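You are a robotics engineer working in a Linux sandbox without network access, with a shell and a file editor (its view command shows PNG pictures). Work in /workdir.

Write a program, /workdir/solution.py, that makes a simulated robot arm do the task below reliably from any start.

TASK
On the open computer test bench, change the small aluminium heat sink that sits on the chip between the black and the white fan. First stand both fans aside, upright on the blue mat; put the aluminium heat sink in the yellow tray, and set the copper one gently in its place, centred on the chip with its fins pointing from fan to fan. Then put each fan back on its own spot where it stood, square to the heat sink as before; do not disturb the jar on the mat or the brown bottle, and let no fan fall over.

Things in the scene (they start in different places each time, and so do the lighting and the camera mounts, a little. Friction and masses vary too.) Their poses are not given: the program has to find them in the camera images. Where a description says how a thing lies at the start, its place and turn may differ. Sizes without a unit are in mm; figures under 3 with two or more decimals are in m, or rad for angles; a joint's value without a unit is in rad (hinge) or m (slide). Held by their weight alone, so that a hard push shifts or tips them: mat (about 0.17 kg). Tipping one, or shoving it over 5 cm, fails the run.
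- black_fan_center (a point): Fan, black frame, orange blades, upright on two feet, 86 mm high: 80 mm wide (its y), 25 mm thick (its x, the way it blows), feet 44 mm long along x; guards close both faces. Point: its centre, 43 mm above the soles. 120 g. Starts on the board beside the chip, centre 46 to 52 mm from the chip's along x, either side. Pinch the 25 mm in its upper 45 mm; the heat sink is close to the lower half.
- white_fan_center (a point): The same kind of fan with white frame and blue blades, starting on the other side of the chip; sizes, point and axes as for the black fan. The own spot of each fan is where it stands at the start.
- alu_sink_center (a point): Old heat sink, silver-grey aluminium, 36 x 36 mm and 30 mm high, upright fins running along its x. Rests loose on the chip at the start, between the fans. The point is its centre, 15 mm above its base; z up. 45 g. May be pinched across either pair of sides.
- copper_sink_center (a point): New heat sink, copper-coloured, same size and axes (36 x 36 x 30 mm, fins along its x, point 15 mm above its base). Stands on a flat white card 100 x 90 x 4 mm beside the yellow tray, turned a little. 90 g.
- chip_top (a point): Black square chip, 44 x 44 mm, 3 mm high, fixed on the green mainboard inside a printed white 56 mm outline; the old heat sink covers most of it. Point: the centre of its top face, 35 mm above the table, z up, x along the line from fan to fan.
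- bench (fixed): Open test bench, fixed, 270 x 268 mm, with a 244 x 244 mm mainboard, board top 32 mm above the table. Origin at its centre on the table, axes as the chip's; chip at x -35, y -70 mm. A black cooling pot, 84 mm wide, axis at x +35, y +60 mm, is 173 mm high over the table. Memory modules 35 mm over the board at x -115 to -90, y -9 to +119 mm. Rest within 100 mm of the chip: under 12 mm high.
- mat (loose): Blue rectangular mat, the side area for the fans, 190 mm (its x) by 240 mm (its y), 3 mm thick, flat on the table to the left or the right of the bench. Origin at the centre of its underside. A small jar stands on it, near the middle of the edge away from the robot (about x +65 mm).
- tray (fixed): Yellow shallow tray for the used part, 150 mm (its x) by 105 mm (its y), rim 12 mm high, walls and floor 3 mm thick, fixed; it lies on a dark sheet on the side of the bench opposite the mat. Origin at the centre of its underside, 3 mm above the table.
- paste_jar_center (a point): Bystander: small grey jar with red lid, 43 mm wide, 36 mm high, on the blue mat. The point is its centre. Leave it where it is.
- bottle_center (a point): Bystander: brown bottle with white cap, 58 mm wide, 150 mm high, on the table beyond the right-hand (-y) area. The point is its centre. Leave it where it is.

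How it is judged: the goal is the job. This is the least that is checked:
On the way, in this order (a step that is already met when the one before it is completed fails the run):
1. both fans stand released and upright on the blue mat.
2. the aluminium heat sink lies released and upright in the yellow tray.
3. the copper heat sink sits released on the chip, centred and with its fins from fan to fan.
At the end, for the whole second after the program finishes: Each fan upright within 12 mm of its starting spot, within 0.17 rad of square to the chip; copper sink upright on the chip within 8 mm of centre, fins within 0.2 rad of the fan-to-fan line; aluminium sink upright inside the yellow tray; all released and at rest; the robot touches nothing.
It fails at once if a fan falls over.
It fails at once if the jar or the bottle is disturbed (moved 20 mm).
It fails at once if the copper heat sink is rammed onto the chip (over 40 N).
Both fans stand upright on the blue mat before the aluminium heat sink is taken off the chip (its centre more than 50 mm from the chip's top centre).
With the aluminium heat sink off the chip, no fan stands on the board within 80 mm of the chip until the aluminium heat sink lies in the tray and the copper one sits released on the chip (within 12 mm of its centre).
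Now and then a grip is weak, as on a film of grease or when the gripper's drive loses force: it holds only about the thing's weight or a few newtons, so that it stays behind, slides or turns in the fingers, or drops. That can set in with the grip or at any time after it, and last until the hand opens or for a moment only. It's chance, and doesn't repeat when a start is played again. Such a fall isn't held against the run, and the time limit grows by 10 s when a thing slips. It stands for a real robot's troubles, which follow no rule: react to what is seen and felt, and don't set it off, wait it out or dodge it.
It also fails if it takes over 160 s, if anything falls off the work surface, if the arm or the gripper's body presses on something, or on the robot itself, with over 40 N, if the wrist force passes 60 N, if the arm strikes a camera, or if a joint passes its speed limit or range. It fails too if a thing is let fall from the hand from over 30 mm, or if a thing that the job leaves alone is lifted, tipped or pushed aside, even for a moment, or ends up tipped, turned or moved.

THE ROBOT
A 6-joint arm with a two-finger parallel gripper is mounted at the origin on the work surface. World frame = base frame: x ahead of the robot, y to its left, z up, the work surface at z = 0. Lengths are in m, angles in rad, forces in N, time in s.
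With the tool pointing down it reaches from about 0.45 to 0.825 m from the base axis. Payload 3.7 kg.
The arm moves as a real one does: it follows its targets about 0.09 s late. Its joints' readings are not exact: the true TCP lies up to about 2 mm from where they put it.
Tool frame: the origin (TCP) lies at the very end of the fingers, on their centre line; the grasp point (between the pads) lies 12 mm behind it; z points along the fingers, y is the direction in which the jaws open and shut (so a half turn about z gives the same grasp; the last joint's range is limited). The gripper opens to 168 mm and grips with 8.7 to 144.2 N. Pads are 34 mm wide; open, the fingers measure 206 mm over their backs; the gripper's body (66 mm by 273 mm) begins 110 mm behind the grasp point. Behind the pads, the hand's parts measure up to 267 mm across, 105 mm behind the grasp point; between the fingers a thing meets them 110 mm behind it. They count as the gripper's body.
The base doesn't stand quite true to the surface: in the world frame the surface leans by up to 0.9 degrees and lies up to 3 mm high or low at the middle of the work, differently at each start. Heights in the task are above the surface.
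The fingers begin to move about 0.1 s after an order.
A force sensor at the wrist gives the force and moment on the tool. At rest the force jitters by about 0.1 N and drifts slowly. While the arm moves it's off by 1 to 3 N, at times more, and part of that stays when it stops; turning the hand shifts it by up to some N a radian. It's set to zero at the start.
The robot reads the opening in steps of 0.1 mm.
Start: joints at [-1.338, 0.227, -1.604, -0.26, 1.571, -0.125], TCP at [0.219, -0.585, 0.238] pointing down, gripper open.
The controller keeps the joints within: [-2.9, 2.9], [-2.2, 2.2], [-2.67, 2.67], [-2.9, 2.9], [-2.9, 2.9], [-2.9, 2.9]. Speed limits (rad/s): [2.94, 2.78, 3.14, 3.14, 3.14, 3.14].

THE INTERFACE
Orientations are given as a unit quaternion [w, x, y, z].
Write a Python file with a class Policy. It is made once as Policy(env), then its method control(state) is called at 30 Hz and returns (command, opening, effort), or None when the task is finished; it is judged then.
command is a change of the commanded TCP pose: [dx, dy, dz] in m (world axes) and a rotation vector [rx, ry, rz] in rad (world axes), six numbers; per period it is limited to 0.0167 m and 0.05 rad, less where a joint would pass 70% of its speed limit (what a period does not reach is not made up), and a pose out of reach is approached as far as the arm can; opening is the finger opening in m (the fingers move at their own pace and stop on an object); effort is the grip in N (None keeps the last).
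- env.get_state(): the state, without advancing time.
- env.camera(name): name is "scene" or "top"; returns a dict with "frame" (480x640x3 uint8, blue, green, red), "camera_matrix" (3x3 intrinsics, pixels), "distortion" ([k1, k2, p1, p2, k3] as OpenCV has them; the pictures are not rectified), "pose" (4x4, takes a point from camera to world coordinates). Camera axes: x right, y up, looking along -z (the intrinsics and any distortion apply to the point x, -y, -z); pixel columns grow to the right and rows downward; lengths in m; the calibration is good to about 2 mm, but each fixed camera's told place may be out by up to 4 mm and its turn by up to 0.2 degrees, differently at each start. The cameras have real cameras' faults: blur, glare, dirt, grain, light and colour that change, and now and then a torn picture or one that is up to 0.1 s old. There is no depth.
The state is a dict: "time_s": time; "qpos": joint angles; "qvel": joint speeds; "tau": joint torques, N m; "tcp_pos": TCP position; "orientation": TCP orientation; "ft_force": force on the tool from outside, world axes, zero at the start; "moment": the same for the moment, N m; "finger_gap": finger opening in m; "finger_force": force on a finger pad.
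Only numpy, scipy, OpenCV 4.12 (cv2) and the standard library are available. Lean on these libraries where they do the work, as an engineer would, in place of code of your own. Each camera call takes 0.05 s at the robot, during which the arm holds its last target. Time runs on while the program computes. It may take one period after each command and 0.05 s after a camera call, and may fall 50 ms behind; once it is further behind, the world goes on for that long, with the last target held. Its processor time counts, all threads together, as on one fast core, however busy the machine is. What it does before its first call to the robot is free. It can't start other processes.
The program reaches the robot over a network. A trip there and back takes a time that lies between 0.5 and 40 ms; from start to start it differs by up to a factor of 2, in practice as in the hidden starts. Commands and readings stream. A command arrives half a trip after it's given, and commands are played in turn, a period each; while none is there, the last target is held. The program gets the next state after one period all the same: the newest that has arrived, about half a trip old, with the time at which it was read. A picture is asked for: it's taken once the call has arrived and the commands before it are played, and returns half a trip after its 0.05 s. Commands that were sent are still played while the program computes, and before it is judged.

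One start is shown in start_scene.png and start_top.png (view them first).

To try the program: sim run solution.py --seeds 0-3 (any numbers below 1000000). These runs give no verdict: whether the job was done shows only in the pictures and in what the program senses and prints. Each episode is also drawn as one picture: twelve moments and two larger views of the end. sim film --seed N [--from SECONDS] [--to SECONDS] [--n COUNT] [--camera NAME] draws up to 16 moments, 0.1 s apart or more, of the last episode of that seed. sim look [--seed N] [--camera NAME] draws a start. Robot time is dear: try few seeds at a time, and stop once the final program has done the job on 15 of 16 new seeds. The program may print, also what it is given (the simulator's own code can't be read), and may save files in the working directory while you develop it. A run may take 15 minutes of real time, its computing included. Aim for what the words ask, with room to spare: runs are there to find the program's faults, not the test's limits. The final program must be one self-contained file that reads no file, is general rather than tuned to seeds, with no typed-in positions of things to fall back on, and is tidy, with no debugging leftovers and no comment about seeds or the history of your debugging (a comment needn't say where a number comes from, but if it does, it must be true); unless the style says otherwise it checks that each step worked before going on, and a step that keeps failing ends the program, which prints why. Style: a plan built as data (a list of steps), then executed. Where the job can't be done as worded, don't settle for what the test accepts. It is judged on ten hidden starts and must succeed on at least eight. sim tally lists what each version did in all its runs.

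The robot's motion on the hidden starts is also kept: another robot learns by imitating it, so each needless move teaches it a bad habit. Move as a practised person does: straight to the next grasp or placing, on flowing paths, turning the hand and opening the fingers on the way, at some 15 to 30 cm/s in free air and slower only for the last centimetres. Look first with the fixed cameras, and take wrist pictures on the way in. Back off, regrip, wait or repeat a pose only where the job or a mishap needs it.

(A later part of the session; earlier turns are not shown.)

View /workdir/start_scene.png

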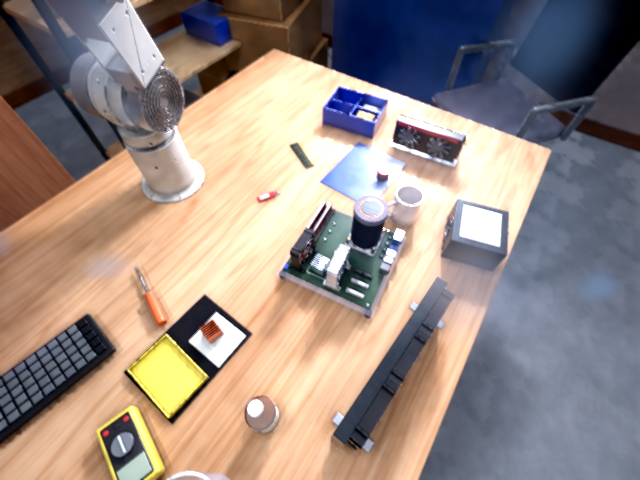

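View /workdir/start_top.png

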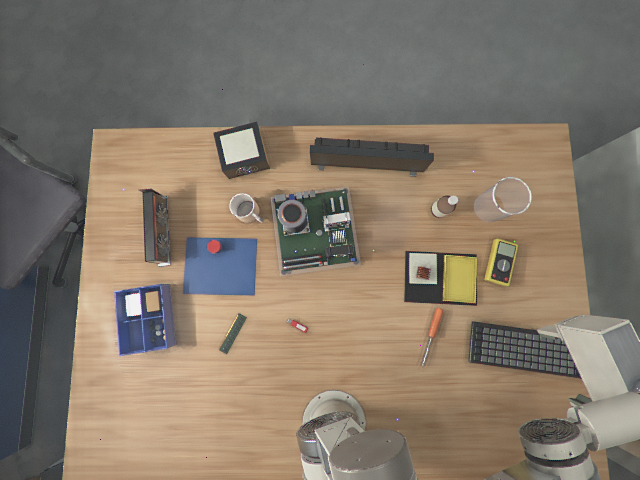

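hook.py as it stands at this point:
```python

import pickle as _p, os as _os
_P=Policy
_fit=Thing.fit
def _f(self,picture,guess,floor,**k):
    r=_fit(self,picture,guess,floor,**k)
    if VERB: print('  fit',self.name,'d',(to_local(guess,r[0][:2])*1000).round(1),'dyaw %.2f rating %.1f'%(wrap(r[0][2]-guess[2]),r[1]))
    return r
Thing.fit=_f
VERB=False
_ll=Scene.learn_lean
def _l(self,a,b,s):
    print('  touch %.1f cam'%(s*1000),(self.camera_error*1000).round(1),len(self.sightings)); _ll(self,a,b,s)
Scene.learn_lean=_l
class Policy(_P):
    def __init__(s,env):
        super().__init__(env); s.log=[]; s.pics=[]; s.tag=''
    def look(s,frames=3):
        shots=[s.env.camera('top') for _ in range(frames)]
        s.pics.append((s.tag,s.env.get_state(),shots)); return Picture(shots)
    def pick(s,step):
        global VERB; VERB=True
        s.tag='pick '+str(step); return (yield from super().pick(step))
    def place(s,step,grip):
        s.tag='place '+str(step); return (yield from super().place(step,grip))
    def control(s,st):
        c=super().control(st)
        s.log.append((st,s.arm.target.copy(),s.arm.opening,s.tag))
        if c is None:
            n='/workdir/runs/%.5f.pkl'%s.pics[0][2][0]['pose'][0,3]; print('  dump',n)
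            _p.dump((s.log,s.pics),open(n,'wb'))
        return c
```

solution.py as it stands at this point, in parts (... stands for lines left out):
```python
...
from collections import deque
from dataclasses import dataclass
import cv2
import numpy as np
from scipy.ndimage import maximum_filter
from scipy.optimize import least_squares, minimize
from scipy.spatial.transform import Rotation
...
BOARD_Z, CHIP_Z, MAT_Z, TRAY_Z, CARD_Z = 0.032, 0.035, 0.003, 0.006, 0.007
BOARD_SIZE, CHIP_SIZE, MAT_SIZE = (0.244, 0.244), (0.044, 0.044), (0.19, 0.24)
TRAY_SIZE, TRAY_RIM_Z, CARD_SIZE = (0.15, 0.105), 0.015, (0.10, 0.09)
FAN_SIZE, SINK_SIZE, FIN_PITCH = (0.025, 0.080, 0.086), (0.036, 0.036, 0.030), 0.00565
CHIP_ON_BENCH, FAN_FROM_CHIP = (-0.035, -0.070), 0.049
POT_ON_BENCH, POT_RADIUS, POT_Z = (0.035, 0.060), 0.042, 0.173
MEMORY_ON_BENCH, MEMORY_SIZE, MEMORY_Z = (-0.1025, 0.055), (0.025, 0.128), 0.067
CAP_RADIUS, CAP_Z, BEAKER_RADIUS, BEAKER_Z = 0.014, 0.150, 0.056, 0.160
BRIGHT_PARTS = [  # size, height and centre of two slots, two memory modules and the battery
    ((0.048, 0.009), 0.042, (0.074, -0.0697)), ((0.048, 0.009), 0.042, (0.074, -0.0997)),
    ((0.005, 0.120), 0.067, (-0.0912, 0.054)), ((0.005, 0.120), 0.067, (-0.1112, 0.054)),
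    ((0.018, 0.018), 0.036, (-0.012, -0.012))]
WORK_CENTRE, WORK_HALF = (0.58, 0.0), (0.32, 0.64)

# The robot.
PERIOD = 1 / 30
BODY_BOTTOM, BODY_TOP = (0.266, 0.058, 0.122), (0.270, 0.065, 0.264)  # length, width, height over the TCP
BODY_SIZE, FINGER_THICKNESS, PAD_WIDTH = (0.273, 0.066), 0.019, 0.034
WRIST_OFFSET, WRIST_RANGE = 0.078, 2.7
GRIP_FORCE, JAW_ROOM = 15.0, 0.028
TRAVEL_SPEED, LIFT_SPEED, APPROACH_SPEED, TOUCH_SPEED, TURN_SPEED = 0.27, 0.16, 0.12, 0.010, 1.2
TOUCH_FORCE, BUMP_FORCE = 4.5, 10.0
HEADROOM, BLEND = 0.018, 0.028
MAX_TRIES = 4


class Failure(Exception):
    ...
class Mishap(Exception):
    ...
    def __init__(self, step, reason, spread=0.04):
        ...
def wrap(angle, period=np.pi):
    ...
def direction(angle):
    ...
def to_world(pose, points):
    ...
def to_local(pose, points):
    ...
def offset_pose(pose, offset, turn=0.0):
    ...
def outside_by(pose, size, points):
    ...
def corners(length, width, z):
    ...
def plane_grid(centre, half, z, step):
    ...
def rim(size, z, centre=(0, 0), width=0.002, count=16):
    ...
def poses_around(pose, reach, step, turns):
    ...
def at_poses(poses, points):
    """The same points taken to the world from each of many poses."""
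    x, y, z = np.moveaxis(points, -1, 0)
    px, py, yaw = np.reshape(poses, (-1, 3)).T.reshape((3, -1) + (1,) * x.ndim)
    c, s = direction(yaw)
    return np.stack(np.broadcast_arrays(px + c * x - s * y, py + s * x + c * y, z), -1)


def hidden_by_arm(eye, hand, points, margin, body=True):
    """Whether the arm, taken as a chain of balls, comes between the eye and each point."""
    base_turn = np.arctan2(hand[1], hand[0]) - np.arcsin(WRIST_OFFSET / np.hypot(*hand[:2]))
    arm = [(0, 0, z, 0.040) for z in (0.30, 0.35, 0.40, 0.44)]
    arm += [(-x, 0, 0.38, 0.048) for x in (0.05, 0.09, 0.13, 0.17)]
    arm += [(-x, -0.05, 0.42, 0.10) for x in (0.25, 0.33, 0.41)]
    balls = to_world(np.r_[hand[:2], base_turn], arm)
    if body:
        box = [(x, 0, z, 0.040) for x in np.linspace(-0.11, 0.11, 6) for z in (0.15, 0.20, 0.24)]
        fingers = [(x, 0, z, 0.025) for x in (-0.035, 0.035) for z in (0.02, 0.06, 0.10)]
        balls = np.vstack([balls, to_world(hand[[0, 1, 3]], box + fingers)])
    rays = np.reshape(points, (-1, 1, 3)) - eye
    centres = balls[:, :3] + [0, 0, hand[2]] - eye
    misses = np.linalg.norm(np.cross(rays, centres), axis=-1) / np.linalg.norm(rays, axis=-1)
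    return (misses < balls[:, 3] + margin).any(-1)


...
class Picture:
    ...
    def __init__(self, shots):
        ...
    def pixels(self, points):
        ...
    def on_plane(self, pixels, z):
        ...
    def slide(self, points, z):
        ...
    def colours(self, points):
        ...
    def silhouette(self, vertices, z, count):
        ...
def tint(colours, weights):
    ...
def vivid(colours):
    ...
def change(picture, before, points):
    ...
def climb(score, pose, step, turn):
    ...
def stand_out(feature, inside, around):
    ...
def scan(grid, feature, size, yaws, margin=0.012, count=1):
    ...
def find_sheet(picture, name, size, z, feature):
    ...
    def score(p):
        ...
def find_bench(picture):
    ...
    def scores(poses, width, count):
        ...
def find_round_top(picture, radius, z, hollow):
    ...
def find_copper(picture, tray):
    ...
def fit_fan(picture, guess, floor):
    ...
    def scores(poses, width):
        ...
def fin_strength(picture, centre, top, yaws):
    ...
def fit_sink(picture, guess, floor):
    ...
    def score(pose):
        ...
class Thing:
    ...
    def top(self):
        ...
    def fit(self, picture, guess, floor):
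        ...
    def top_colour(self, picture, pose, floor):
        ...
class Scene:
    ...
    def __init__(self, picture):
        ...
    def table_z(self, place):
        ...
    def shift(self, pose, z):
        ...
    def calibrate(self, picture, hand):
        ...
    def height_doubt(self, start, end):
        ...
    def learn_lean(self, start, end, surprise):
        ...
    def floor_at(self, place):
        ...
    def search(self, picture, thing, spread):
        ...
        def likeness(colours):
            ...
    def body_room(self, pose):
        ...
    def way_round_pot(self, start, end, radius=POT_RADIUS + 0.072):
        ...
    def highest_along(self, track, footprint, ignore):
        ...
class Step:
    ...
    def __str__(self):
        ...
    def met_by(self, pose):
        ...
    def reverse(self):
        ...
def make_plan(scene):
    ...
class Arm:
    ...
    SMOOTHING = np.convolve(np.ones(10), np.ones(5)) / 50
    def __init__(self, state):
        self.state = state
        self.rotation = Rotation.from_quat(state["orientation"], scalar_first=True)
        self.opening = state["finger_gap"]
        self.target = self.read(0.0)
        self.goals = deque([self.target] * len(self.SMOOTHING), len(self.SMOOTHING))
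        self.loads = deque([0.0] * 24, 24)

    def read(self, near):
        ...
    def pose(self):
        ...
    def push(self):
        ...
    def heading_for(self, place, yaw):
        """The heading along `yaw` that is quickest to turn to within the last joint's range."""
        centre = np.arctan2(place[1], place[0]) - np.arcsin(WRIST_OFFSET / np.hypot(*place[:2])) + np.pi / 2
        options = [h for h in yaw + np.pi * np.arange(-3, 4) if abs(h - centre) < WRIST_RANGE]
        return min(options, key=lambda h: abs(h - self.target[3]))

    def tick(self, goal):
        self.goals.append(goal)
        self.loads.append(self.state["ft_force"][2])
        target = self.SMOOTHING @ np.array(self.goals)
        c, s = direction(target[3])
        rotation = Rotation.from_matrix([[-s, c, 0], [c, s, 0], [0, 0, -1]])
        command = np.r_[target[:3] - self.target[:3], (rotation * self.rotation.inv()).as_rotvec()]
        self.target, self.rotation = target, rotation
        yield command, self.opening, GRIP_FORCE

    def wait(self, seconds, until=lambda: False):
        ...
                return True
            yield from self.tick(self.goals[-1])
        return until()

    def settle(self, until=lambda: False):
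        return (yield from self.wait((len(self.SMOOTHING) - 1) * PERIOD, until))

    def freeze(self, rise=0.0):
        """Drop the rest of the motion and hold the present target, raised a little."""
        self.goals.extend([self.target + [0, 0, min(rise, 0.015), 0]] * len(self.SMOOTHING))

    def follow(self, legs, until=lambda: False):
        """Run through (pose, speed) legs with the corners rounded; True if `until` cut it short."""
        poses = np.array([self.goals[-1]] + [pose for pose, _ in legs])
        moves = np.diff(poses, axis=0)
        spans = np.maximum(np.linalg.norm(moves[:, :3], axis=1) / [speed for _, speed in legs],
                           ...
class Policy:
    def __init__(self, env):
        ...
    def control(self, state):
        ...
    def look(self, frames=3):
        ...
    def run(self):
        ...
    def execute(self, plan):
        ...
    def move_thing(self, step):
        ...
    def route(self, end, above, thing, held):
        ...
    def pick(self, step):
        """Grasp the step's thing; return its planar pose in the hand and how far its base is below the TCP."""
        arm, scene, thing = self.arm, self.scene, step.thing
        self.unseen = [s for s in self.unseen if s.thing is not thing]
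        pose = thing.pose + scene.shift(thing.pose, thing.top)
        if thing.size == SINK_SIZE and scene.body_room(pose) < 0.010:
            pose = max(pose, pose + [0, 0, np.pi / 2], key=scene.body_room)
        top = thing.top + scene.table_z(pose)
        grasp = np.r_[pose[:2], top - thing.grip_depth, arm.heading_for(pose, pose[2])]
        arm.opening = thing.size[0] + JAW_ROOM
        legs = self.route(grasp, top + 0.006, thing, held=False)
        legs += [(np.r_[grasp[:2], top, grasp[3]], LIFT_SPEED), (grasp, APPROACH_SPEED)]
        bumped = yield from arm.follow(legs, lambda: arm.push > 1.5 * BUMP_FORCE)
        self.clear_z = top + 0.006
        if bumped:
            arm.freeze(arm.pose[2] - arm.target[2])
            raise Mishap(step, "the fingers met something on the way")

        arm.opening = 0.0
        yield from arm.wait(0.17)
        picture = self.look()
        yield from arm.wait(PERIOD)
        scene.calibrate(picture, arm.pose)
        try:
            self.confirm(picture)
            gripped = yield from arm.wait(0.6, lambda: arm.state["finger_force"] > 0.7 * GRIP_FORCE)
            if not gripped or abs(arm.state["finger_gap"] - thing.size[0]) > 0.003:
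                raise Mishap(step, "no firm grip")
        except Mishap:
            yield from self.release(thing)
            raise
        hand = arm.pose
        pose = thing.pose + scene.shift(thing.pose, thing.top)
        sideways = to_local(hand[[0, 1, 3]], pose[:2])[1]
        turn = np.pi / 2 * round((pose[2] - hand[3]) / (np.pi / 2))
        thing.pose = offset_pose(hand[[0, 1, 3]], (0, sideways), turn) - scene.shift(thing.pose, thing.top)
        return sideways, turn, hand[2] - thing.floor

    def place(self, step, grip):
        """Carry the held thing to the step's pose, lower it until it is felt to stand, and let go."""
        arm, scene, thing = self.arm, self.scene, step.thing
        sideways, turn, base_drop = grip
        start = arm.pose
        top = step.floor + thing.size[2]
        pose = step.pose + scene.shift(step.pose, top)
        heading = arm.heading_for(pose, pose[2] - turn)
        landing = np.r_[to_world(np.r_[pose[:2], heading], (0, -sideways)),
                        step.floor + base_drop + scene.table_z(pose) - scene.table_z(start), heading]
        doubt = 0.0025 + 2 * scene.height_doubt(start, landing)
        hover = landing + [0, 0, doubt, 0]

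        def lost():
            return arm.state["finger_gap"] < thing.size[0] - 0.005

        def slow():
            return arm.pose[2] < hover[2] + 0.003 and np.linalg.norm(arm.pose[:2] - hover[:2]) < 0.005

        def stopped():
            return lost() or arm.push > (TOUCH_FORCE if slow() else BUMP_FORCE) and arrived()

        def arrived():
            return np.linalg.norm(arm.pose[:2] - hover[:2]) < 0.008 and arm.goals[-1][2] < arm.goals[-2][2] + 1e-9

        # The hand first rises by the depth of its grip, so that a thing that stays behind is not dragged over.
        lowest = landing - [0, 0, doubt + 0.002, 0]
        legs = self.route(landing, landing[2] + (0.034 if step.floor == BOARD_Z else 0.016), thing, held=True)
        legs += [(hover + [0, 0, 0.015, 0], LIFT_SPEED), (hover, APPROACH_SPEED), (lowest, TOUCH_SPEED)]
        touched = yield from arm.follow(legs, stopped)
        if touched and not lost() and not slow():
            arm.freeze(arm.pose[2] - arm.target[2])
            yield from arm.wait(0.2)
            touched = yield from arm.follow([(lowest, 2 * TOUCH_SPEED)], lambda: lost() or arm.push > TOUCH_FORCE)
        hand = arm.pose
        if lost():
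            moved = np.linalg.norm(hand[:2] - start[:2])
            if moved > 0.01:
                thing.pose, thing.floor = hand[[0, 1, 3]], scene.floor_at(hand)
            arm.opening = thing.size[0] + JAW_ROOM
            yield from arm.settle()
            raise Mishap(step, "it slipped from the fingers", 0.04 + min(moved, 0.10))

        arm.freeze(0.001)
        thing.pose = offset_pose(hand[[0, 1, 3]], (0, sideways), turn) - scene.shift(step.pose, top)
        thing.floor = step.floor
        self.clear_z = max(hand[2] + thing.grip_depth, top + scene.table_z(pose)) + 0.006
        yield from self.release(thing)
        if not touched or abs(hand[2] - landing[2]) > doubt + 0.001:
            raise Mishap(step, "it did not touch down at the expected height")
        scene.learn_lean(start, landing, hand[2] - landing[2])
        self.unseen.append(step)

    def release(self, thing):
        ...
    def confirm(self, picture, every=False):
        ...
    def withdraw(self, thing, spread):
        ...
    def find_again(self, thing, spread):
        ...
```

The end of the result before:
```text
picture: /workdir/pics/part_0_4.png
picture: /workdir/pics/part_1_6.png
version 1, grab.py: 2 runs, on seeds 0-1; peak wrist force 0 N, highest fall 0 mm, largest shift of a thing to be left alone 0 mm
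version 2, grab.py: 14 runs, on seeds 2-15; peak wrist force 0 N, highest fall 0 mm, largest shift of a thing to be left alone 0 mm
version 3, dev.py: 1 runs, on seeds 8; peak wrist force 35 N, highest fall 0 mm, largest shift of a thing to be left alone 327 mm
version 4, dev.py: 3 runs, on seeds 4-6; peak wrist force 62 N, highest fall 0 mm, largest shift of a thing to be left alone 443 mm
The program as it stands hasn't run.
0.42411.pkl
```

```bash
cd /workdir; python3 - <<'E'
s=open('hook.py').read()
s=s.replace("s.pics.append((s.tag,s.env.get_state(),shots)); return Picture(shots)","""if s.f is None:
            n='/workdir/runs/%.5f.pkl'%shots[0]['pose'][0,3]; print('  dump',n); s.f=open(n,'wb',buffering=0)
        _p.dump(('pic',(s.tag,s.env.get_state(),shots)),s.f); return Picture(shots)""").replace("s.log=[];","s.f=None;")
a=s.index("        s.log.append")
s=s[:a]+"        _p.dump(('log',(st,s.arm.target.copy(),s.arm.opening,s.tag)),s.f)\n        return c\n"
open('hook.py','w').write(s)
E
cat > r.py <<'E'
import pickle,numpy as np,sys
np.set_printoptions(suppress=True,linewidth=200,precision=2)
def rd(n):
    f=open(f'runs/{n}.pkl','rb');o={'log':[],'pic':[]}
    while 1:
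        try:k,v=pickle.load(f)
        except Exception:break
        o[k].append(v)
    return o['log'],o['pic']
if __name__=='__main__':
    log,_=rd(sys.argv[1]);a,b=map(float,sys.argv[2:4]);k=int(sys.argv[4]) if len(sys.argv)>4 else 2
    for st,p,o,tag in log[::k]:
        if a<st['time_s']<b: print('%.2f'%st['time_s'],tag[:14],(p*1000).round(1),((st['tcp_pos']-p[:3])*1000).round(1),st['ft_force'].round(1),'%.1f %.1f'%(st['finger_gap']*1000,st['finger_force']),st['qpos'][[0,2,5]])
E
rm runs/*; cat solution.py hook.py > dev.py; sim run dev.py --seeds 6; python3 r.py $(ls runs | sed s/.pkl//) 20.5 29 3
```

```text
seed 6: stopped at 28.72 s: the force at the wrist passed 60 N (28.72 s, 0.34 s of it while the program computed)
  peaks (forces smoothed over 0.04 s; joint_speed as a share of its limit): {'wrist_N': 63.95, 'joint_speed': 0.46}
  printed:
      dump /workdir/runs/0.46486.pkl
      touch 1.5 cam [-0.6 -0.6 -0.3] 4
      fit near fan d [-2.4  1. ] dyaw 0.01 rating 4.0
      touch 0.9 cam [ 0.2 -1.8 -0.1] 7
      fit far fan d [0.6 6.7] dyaw 0.01 rating 1.9
      touch 1.0 cam [ 0.7 -1.7 -0.1] 11
    24.6 s, copper sink to the chip: no firm grip
      fit copper sink d [3.3 2.8] dyaw 1.03 rating 1.3
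      fit copper sink d [ 3.9 -4.1] dyaw 0.91 rating 1.2
      fit copper sink d [5.6 7.3] dyaw -1.47 rating 1.7
      fit copper sink d [ 3.3 31.8] dyaw -1.07 rating 0.4
    28.7 s, copper sink to the chip: the fingers met something on the way
seed 6 drawn, picture: /workdir/pics/film_21_6.png
1 run
20.58 place aluminiu [ 489.2 -171.4   17.9  -42.1] [ 0.7 -0.2  2.6] [-1.7 -2.5  0.1] 36.1 14.9 [-0.49 -2.25 -2.02]
20.68 place aluminiu [ 489.2 -171.4   16.9  -42.1] [ 1.3 -0.5  3.5] [-2.1 -2.4 -0.1] 36.1 14.9 [-0.49 -2.25 -2.02]
20.78 place aluminiu [ 489.2 -171.4   15.9  -42.1] [ 1.1 -0.5  3.2] [-2.1 -2.5  0.2] 36.1 14.9 [-0.49 -2.25 -2.02]
20.88 place aluminiu [ 489.2 -171.4   16.3  -42.1] [ 0.8 -0.4  1.3] [-4.5 -0.8 17.5] 36.1 15.0 [-0.49 -2.26 -2.02]
20.98 place aluminiu [ 489.2 -171.4   16.3  -42.1] [ 1.6 -0.9  1.3] [-8.1  1.6 27.5] 36.1 15.1 [-0.49 -2.26 -2.02]
21.08 pick copper si [ 489.2 -171.4   16.4  -42.1] [ 0.7 -0.4  0.5] [-2.1 -2.3 -1. ] 41.3 0.0 [-0.49 -2.26 -2.02]
21.18 pick copper si [ 489.2 -171.4   18.4  -42.1] [ 0.4 -0.3 -1.7] [-1.8 -2.6  0.1] 55.5 0.0 [-0.49 -2.26 -2.02]
21.28 pick copper si [ 489.2 -171.4   24.8  -42.1] [-0.4  0.2 -8.3] [-1.6 -2.1 -0.8] 62.9 0.0 [-0.49 -2.26 -2.02]
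21.38 pick copper si [ 489.2 -171.4   36.   -42.1] [ -1.8   0.9 -16.8] [-1.2 -1.8 -1.2] 63.9 0.0 [-0.49 -2.26 -2.02]
21.48 pick copper si [ 489.  -172.    50.3  -37.1] [ -2.    1.7 -22.3] [-1.3 -1.5 -1. ] 63.9 0.0 [-0.49 -2.25 -2.02]
21.58 pick copper si [ 488.2 -175.4   62.4   -8.3] [ -0.5   4.6 -20.3] [-2.4 -3.5 -0.4] 63.9 0.0 [-0.49 -2.25 -2.02]
21.68 pick copper si [ 486.5 -182.8   69.8   56.1] [  2.5  10.1 -11.9] [-1.5 -0.5  0.8] 63.9 0.0 [-0.49 -2.24 -2.04]
21.78 pick copper si [ 483.7 -194.3   72.7  154.8] [ 5.2 16.  -3. ] [-0.6 -1.4  2.4] 63.9 0.0 [-0.5  -2.23 -2.1 ]
21.88 pick copper si [ 480.5 -207.9   73.   272.5] [ 6.3 20.   1.9] [-0.7 -2.   2.2] 63.9 0.0 [-0.52 -2.22 -2.2 ]
21.98 pick copper si [ 477.2 -221.8   73.   392.5] [ 6.1 21.1  2.7] [-0.9 -0.2 -0.4] 63.9 0.0 [-0.54 -2.21 -2.34]
22.08 pick copper si [ 473.9 -235.7   73.   512.5] [ 5.6 21.   1.9] [-1.6 -2.7 -0.1] 63.9 0.0 [-0.57 -2.2  -2.48]
22.18 pick copper si [ 470.6 -249.7   73.   632.5] [ 5.2 20.9  1.4] [-1.8 -2.9  0.8] 63.9 0.0 [-0.6  -2.19 -2.63]
22.28 pick copper si [ 467.2 -263.6   73.   752.4] [ 5.2 20.9  1.4] [-2.3 -2.8 -0.1] 63.9 0.0 [-0.62 -2.18 -2.77]
22.38 pick copper si [ 464.2 -276.5   71.8  863.8] [ 7.3 22.5  2.9] [ -5.3 -10.8  -0.6] 63.9 0.0 [-0.63 -2.17 -2.88]
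22.48 pick copper si [ 461.9 -286.1   66.9  946.8] [24.3 42.8  8.3] [-0.4 -3.5  0.7] 63.9 0.0 [-0.59 -2.14 -2.9 ]
22.58 pick copper si [ 460.6 -291.6   57.4  993.9] [41.5 68.6 14.5] [ 1.6 -0.9  0.5] 63.9 0.0 [-0.53 -2.12 -2.9 ]
22.68 pick copper si [ 460.2 -293.3   44.3 1008.5] [51.  83.2 20.3] [ 0.4  0.9 -0.4] 63.9 0.0 [-0.49 -2.11 -2.9 ]
22.78 pick copper si [ 460.2 -293.3   31.6 1009.2] [55.2 87.8 22. ] [ 1.5 -1.2  2.1] 63.9 0.0 [-0.47 -2.11 -2.9 ]
22.88 pick copper si [ 460.2 -293.3   23.  1009.2] [55.1 87.9 16.8] [-0.1 -0.7 -0.1] 63.9 0.0 [-0.47 -2.12 -2.9 ]
22.98 pick copper si [ 460.2 -293.3   18.6 1009.2] [53.6 87.8  8.6] [-0.8 -1.5 -0.7] 63.9 0.0 [-0.47 -2.12 -2.9 ]
23.08 pick copper si [ 460.2 -293.3   17.4 1009.2] [53.1 87.5  2.7] [-0.6 -3.3 -1. ] 63.9 0.0 [-0.47 -2.12 -2.9 ]
23.18 pick copper si [ 460.2 -293.3   17.3 1009.2] [53.4 87.   0.7] [-0.8 -3.2 -0.6] 63.9 0.0 [-0.47 -2.12 -2.9 ]
23.28 pick copper si [ 460.2 -293.3   17.3 1009.2] [53.8 86.6  1. ] [-0.4 -3.1  0.4] 63.9 0.0 [-0.47 -2.12 -2.9 ]
23.63 pick copper si [ 460.2 -293.3   17.3 1009.2] [53.8 86.5  1. ] [-0.7 -3.   0.2] 16.2 0.0 [-0.47 -2.12 -2.9 ]
23.73 pick copper si [ 460.2 -293.3   17.3 1009.2] [53.7 86.5  0.9] [-0.8 -3.2  0.4] 2.9 0.0 [-0.47 -2.12 -2.9 ]
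23.83 pick copper si [ 460.2 -293.3   17.3 1009.2] [53.6 86.6  0.6] [-0.9 -2.9  0.2] 0.4 0.0 [-0.47 -2.12 -2.9 ]
23.93 pick copper si [ 460.2 -293.3   17.3 1009.2] [53.5 86.6  0.4] [-0.4 -3.1  0.1] 0.4 0.1 [-0.47 -2.12 -2.9 ]
24.03 pick copper si [ 460.2 -293.3   17.3 1009.2] [53.4 86.6  0.3] [-0.4 -3.   0.3] 0.4 0.1 [-0.47 -2.12 -2.9 ]
24.13 pick copper si [ 460.2 -293.3   17.3 1009.2] [53.4 86.6  0.3] [-0.4 -3.1  0.3] 0.4 0.1 [-0.47 -2.12 -2.9 ]
24.23 pick copper si [ 460.2 -293.3   17.3 1009.2] [53.4 86.6  0.3] [-0.5 -3.1  0.2] 0.4 0.1 [-0.47 -2.12 -2.9 ]
24.33 pick copper si [ 460.2 -293.3   17.3 1009.2] [53.4 86.6  0.2] [-0.5 -3.2  0.2] 0.4 0.1 [-0.47 -2.12 -2.9 ]
24.43 pick copper si [ 460.2 -293.3   17.3 1009.2] [53.3 86.7  0.2] [-0.7 -3.1 -0. ] 10.1 0.0 [-0.47 -2.12 -2.9 ]
24.53 pick copper si [ 460.2 -293.3   17.3 1009.2] [53.3 86.7  0.1] [-0.7 -3.1  0.2] 24.9 0.0 [-0.47 -2.12 -2.9 ]
24.63 pick copper si [ 460.2 -293.3   17.4 1009.2] [53.3 86.7  0. ] [-0.7 -3.   0.1] 40.5 0.0 [-0.47 -2.12 -2.9 ]
24.73 pick copper si [ 460.2 -293.3   19.5 1009.2] [53.3 86.7 -2. ] [-0.5 -3.   0.2] 56.1 0.0 [-0.47 -2.12 -2.9 ]
24.83 pick copper si [ 460.2 -293.3   25.9 1009.2] [53.  86.8 -8.3] [-0.6 -3.2 -0.4] 63.1 0.0 [-0.47 -2.12 -2.9 ]
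24.93 pick copper si [ 460.2 -293.3   37.1 1009.2] [ 51.5  87.6 -17.1] [ 0.1 -3.6 -1.3] 63.9 0.0 [-0.47 -2.12 -2.9 ]
25.03 pick copper si [ 460.2 -293.8   51.6 1003.3] [ 51.2  88.2 -22.7] [-0.8 -3.2 -1.3] 63.9 0.0 [-0.47 -2.12 -2.9 ]
25.13 pick copper si [ 460.2 -296.2   65.8  972.2] [ 52.   90.  -22.4] [ 0.2 -1.7  0.4] 63.9 0.0 [-0.48 -2.11 -2.9 ]
25.23 pick copper si [ 460.2 -301.4   77.9  905.5] [ 53.   93.6 -18.1] [-0.4 -1.4  0.4] 63.9 0.0 [-0.48 -2.1  -2.88]
25.33 pick copper si [ 460.2 -309.1   87.9  804.9] [ 53.8  97.3 -13.6] [-1.  -3.2  3.2] 63.9 0.0 [-0.48 -2.08 -2.84]
25.43 pick copper si [ 460.2 -318.2   97.   686.8] [ 53.8  99.7 -11.4] [-0.6 -0.7  2.3] 63.9 0.0 [-0.49 -2.06 -2.76]
25.53 pick copper si [ 460.2 -327.5  105.9  566.8] [ 53.4 100.2 -11.3] [ 1.3 -4.4 -0.5] 63.9 0.0 [-0.51 -2.02 -2.67]
25.63 pick copper si [ 460.2 -336.8  114.8  446.8] [ 53.  100.1 -12. ] [-3.1 -4.4 -1. ] 63.9 0.0 [-0.52 -1.99 -2.56]
25.73 pick copper si [ 460.2 -346.   123.7  326.8] [ 52.9 100.  -12.3] [-1.9 -1.7 -0.6] 63.9 0.0 [-0.54 -1.96 -2.46]
25.83 pick copper si [ 460.2 -355.3  132.6  207.3] [ 52.9  99.9 -12.2] [ 1.1 -2.9 -0.1] 63.9 0.0 [-0.56 -1.92 -2.35]
25.93 pick copper si [ 460.2 -363.6  140.6  100.1] [ 52.9  98.9 -11.3] [-1.1 -3.5 -0.9] 63.9 0.0 [-0.57 -1.88 -2.25]
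26.03 pick copper si [ 460.2 -369.4  146.2   24. ] [52.9 95.8 -8.3] [-2.2 -2.5  2.1] 63.9 0.0 [-0.59 -1.85 -2.15]
26.13 pick copper si [ 460.2 -372.5  149.2  -16. ] [53.  91.2 -4. ] [-2.4 -3.5  1.4] 63.9 0.0 [-0.6  -1.82 -2.08]
26.23 pick copper si [ 460.2 -373.3  150.   -26.5] [53.  87.3 -0.1] [-1.1 -3.3  0.8] 63.9 0.0 [-0.61 -1.8  -2.03]
26.33 pick copper si [ 460.2 -373.3  150.   -26.7] [53.1 85.8  1.6] [-2.  -2.5  0.2] 63.9 0.0 [-0.61 -1.79 -2.01]
26.43 pick copper si [ 460.2 -373.3  150.   -26.7] [53.  86.2  1. ] [-2.1 -1.9 -0.4] 63.9 0.0 [-0.61 -1.79 -2.  ]
27.07 pick copper si [ 460.2 -373.1  149.8  -23.5] [53.3 86.4  0.4] [-2.  -2.2  0.3] 63.9 0.0 [-0.61 -1.79 -2.  ]
27.17 pick copper si [ 460.3 -370.9  148.     1.3] [53.2 84.3  2.2] [-1.8 -2.3  0.4] 63.9 0.0 [-0.61 -1.79 -2.  ]
27.27 pick copper si [ 460.8 -365.8  143.6   61.3] [53.4 79.9  6.3] [-2.2 -3.3  1.7] 63.9 0.0 [-0.61 -1.79 -2.01]
27.37 pick copper si [ 461.4 -357.5  136.6  156.5] [53.1 75.2 10. ] [-3.  -4.6  0.4] 63.9 0.0 [-0.61 -1.81 -2.05]
27.47 pick copper si [ 462.2 -347.5  128.1  273.3] [52.7 71.9 12.5] [-2.2 -2.5  0.1] 63.9 0.0 [-0.59 -1.83 -2.12]
27.57 pick copper si [ 463.  -337.1  119.4  393.3] [52.7 71.1 13.5] [-1.3 -2.8 -1. ] 63.9 0.0 [-0.58 -1.86 -2.21]
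27.67 pick copper si [ 463.9 -326.8  110.6  513.3] [52.8 71.6 13.7] [ 1.2 -3.   0.4] 63.9 0.0 [-0.56 -1.9  -2.31]
27.77 pick copper si [ 464.7 -316.4  101.9  633.3] [52.9 71.9 13.6] [-0.  -4.   0.5] 63.9 0.0 [-0.54 -1.93 -2.41]
27.87 pick copper si [ 465.5 -306.1   93.1  753.3] [52.9 71.9 13.6] [-1.6 -3.7 -0.6] 63.9 0.0 [-0.52 -1.97 -2.51]
27.97 pick copper si [ 466.3 -296.2   84.   867.2] [53.  72.4 14. ] [-1.4 -5.3  0.6] 63.9 0.0 [-0.5  -2.   -2.61]
28.07 pick copper si [ 466.9 -288.6   73.3  955.6] [53.2 75.  15.9] [-0.3 -2.6  0.4] 63.9 0.0 [-0.48 -2.03 -2.71]
28.17 pick copper si [ 467.3 -284.1   60.6 1008.4] [53.9 79.4 19.2] [-0.6 -1.2  2.2] 63.9 0.0 [-0.47 -2.06 -2.8 ]
28.27 pick copper si [ 467.4 -282.4   46.6 1027.4] [54.6 83.9 22. ] [-0.  -1.4  0.9] 63.9 0.0 [-0.46 -2.08 -2.86]
28.37 pick copper si [ 467.4 -282.3   33.4 1029.2] [54.7 86.8 21.5] [ 1.5 -2.8  1.1] 63.9 0.0 [-0.45 -2.1  -2.89]
28.47 pick copper si [ 467.4 -282.3   24.  1029.2] [54.2 87.5 16.1] [-0.4 -2.6  0.8] 63.9 0.0 [-0.45 -2.1  -2.89]
28.57 pick copper si [ 467.4 -282.3   19.  1029.2] [53.3 87.9  8.2] [-1.5 -2.9 -1.3] 63.9 0.0 [-0.45 -2.11 -2.9 ]
28.67 pick copper si [ 467.4 -282.3   20.  1029.2] [53.3 87.9 -0.1] [-17.8   4.1  36.4] 63.9 18.7 [-0.45 -2.11 -2.9 ]
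```

```bash
cd /workdir; python3 - <<'E'
s=open('solution.py').read()
def R(a,b):
    global s
    assert s.count(a)==1,(a,s.count(a)); s=s.replace(a,b)
R('''        centre = np.arctan2(place[1], place[0]) - np.arcsin(WRIST_OFFSET / np.hypot(*place[:2])) + np.pi / 2
''','''        centre = base_turn(place) - np.pi / 2
''')
R('''    base_turn = np.arctan2(hand[1], hand[0]) - np.arcsin(WRIST_OFFSET / np.hypot(*hand[:2]))
''','')
R('np.r_[hand[:2], base_turn]','np.r_[hand[:2], base_turn(hand)]')
R('def hidden_by_arm(','''def base_turn(place):
    """The first joint's angle when the hand points down at a place."""
    return np.arctan2(place[1], place[0]) - np.arcsin(WRIST_OFFSET / np.hypot(*place[:2]))


def hidden_by_arm(''')
R('self.target = self.read(0.0)','self.target = self.read(state["qpos"][0] - state["qpos"][5] - np.pi / 2)')
R('''        self.loads = deque([0.0] * 24, 24)
''','''        self.trail = deque([self.target], 12)
        self.loads = deque([0.0] * 24, 24)
''')
R('''        self.goals.append(goal)
''','''        if np.linalg.norm(np.array(self.trail)[:, :3] - self.state["tcp_pos"], axis=1).min() > 0.025:
            raise Failure("the arm does not follow its path")
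        self.goals.append(goal)
''')
R('''        self.target, self.rotation = target, rotation
''','''        self.target, self.rotation = target, rotation
        self.trail.append(target)
''')
R('''    def freeze(self, rise=0.0):
        """Drop the rest of the motion and hold the present target, raised a little."""
        self.goals.extend([self.target + [0, 0, min(rise, 0.015), 0]] * len(self.SMOOTHING))
''','''    def freeze(self):
        """Drop the rest of a descent and take the target back up to where the hand is."""
        rise = np.clip(self.pose[2] - self.target[2], 0, 0.015)
        self.goals.extend([self.target + [0, 0, rise, 0]] * len(self.SMOOTHING))
''')
s=s.replace('arm.freeze(arm.pose[2] - arm.target[2])','arm.freeze()').replace('arm.freeze(0.001)','arm.freeze()')
R('GRIP_FORCE, JAW_ROOM = 15.0','GRIP_FORCE, JAW_ROOM = 11.0')
R('0.12, 0.010, 1.2','0.12, 0.008, 1.2')
open('solution.py','w').write(s)
E
rm runs/*; cat solution.py hook.py > dev.py; sim run dev.py --seeds 4,6,13
```

```text
seed 4: ran (58.16 s, 0.42 s of it while the program computed)
  peaks (forces smoothed over 0.04 s; joint_speed as a share of its limit): {'wrist_N': 14.51, 'joint_speed': 0.49}
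  printed:
      dump /workdir/runs/0.42637.pkl
      touch -0.6 cam [ 0.  -1.  -0.2] 5
      fit near fan d [0.3 6.4] dyaw -0.01 rating 2.0
      touch 0.7 cam [ 1.4 -1.5  0.5] 9
      fit far fan d [1.1 2.7] dyaw 0.00 rating 3.9
    19.9 s, aluminium sink to the tray: it slipped from the fingers
      fit aluminium sink d [-1.6 -0.4] dyaw -0.19 rating 7.5
      fit aluminium sink d [ 6.9 -6.7] dyaw 0.21 rating 0.2
      fit aluminium sink d [0.8 0.4] dyaw -0.55 rating 0.1
      fit aluminium sink d [4.5 7.1] dyaw -1.41 rating 0.2
      touch 0.3 cam [ 2.5 -2.8  0.6] 17
      touch -0.0 cam [ 1.6 -2.3  2.4] 26
      touch 0.1 cam [ 1.9 -2.4  1.9] 37
      fit aluminium sink d [ 2.3 -4.8] dyaw -0.02 rating 8.2
      fit copper sink d [ 1.3 -4.2] dyaw -0.01 rating 7.5
    40.4 s, copper sink to the chip: it is not seen where it should stand
      fit copper sink d [-0.1  2. ] dyaw 1.45 rating 7.0
      fit copper sink d [ -3.6 -14.6] dyaw 0.87 rating 0.3
      fit copper sink d [ 5.9 -5.6] dyaw 0.21 rating 0.2
      fit copper sink d [ 5.  -0.2] dyaw 1.56 rating 0.2
      touch -0.5 cam [ 1.5 -1.7  5.2] 55
      fit far fan d [ 1.6 -0.9] dyaw -0.01 rating 3.4
      touch 0.1 cam [ 1.4 -1.7  5.1] 65
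      fit near fan d [1.5 0.7] dyaw -0.02 rating 1.4
    Done: the heat sink is changed and both fans are back.
seed 6: ran (43.89 s, 0.21 s of it while the program computed)
  peaks (forces smoothed over 0.04 s; joint_speed as a share of its limit): {'wrist_N': 16.2, 'joint_speed': 0.46}
  printed:
      dump /workdir/runs/0.46486.pkl
      touch 1.5 cam [-0.5 -0.8 -0.3] 4
      fit near fan d [-2.5  0.8] dyaw 0.01 rating 3.9
      touch 1.0 cam [ 0.4 -2.  -0. ] 7
      fit far fan d [0.2 7. ] dyaw 0.00 rating 1.8
      touch 1.0 cam [ 0.7 -2.1  0. ] 11
      touch -0.5 cam [-0.1 -1.9 -0.1] 22
      fit aluminium sink d [ 2.1 -2.1] dyaw -0.01 rating 6.1
      fit copper sink d [-1.1  2.8] dyaw -0.00 rating 4.5
      touch -0.4 cam [-0.1 -1.   2.3] 32
      fit far fan d [1.9 1.7] dyaw 0.02 rating 1.8
      touch -0.2 cam [ 0.3 -1.2  2.1] 42
      fit near fan d [ 0.6 -2.5] dyaw 0.03 rating 3.4
    Done: the heat sink is changed and both fans are back.
seed 13: ran (41.74 s, 0.21 s of it while the program computed)
  peaks (forces smoothed over 0.04 s; joint_speed as a share of its limit): {'wrist_N': 12.98, 'joint_speed': 0.27}
  printed:
      dump /workdir/runs/0.45887.pkl
      touch 2.1 cam [-5.1 -4.2 -0.2] 7
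      fit near fan d [-1.   2.1] dyaw 0.00 rating 3.3
      touch 0.7 cam [-4.3 -3.6  0.1] 13
      fit far fan d [-1.1  3.5] dyaw -0.01 rating 1.8
      touch 0.2 cam [-4.1 -3.5  0.1] 20
      touch -0.3 cam [-4.2 -3.5 -0.5] 27
      fit aluminium sink d [0.  0.1] dyaw -0.00 rating 6.1
      fit copper sink d [ 0.  -1.2] dyaw 0.02 rating 3.0
      touch -0.5 cam [-4.2 -2.7  2.7] 35
      fit far fan d [ 0.8 -0.9] dyaw -0.01 rating 1.6
      touch -0.1 cam [-4.1 -2.7  2.5] 44
      fit near fan d [0.5 6. ] dyaw 0.02 rating 2.7
    Done: the heat sink is changed and both fans are back.
seed 4 drawn, picture: /workdir/pics/film_24_4.png
seed 6 drawn, picture: /workdir/pics/film_24_6.png
seed 13 drawn, picture: /workdir/pics/film_24_13.png
3 run
```

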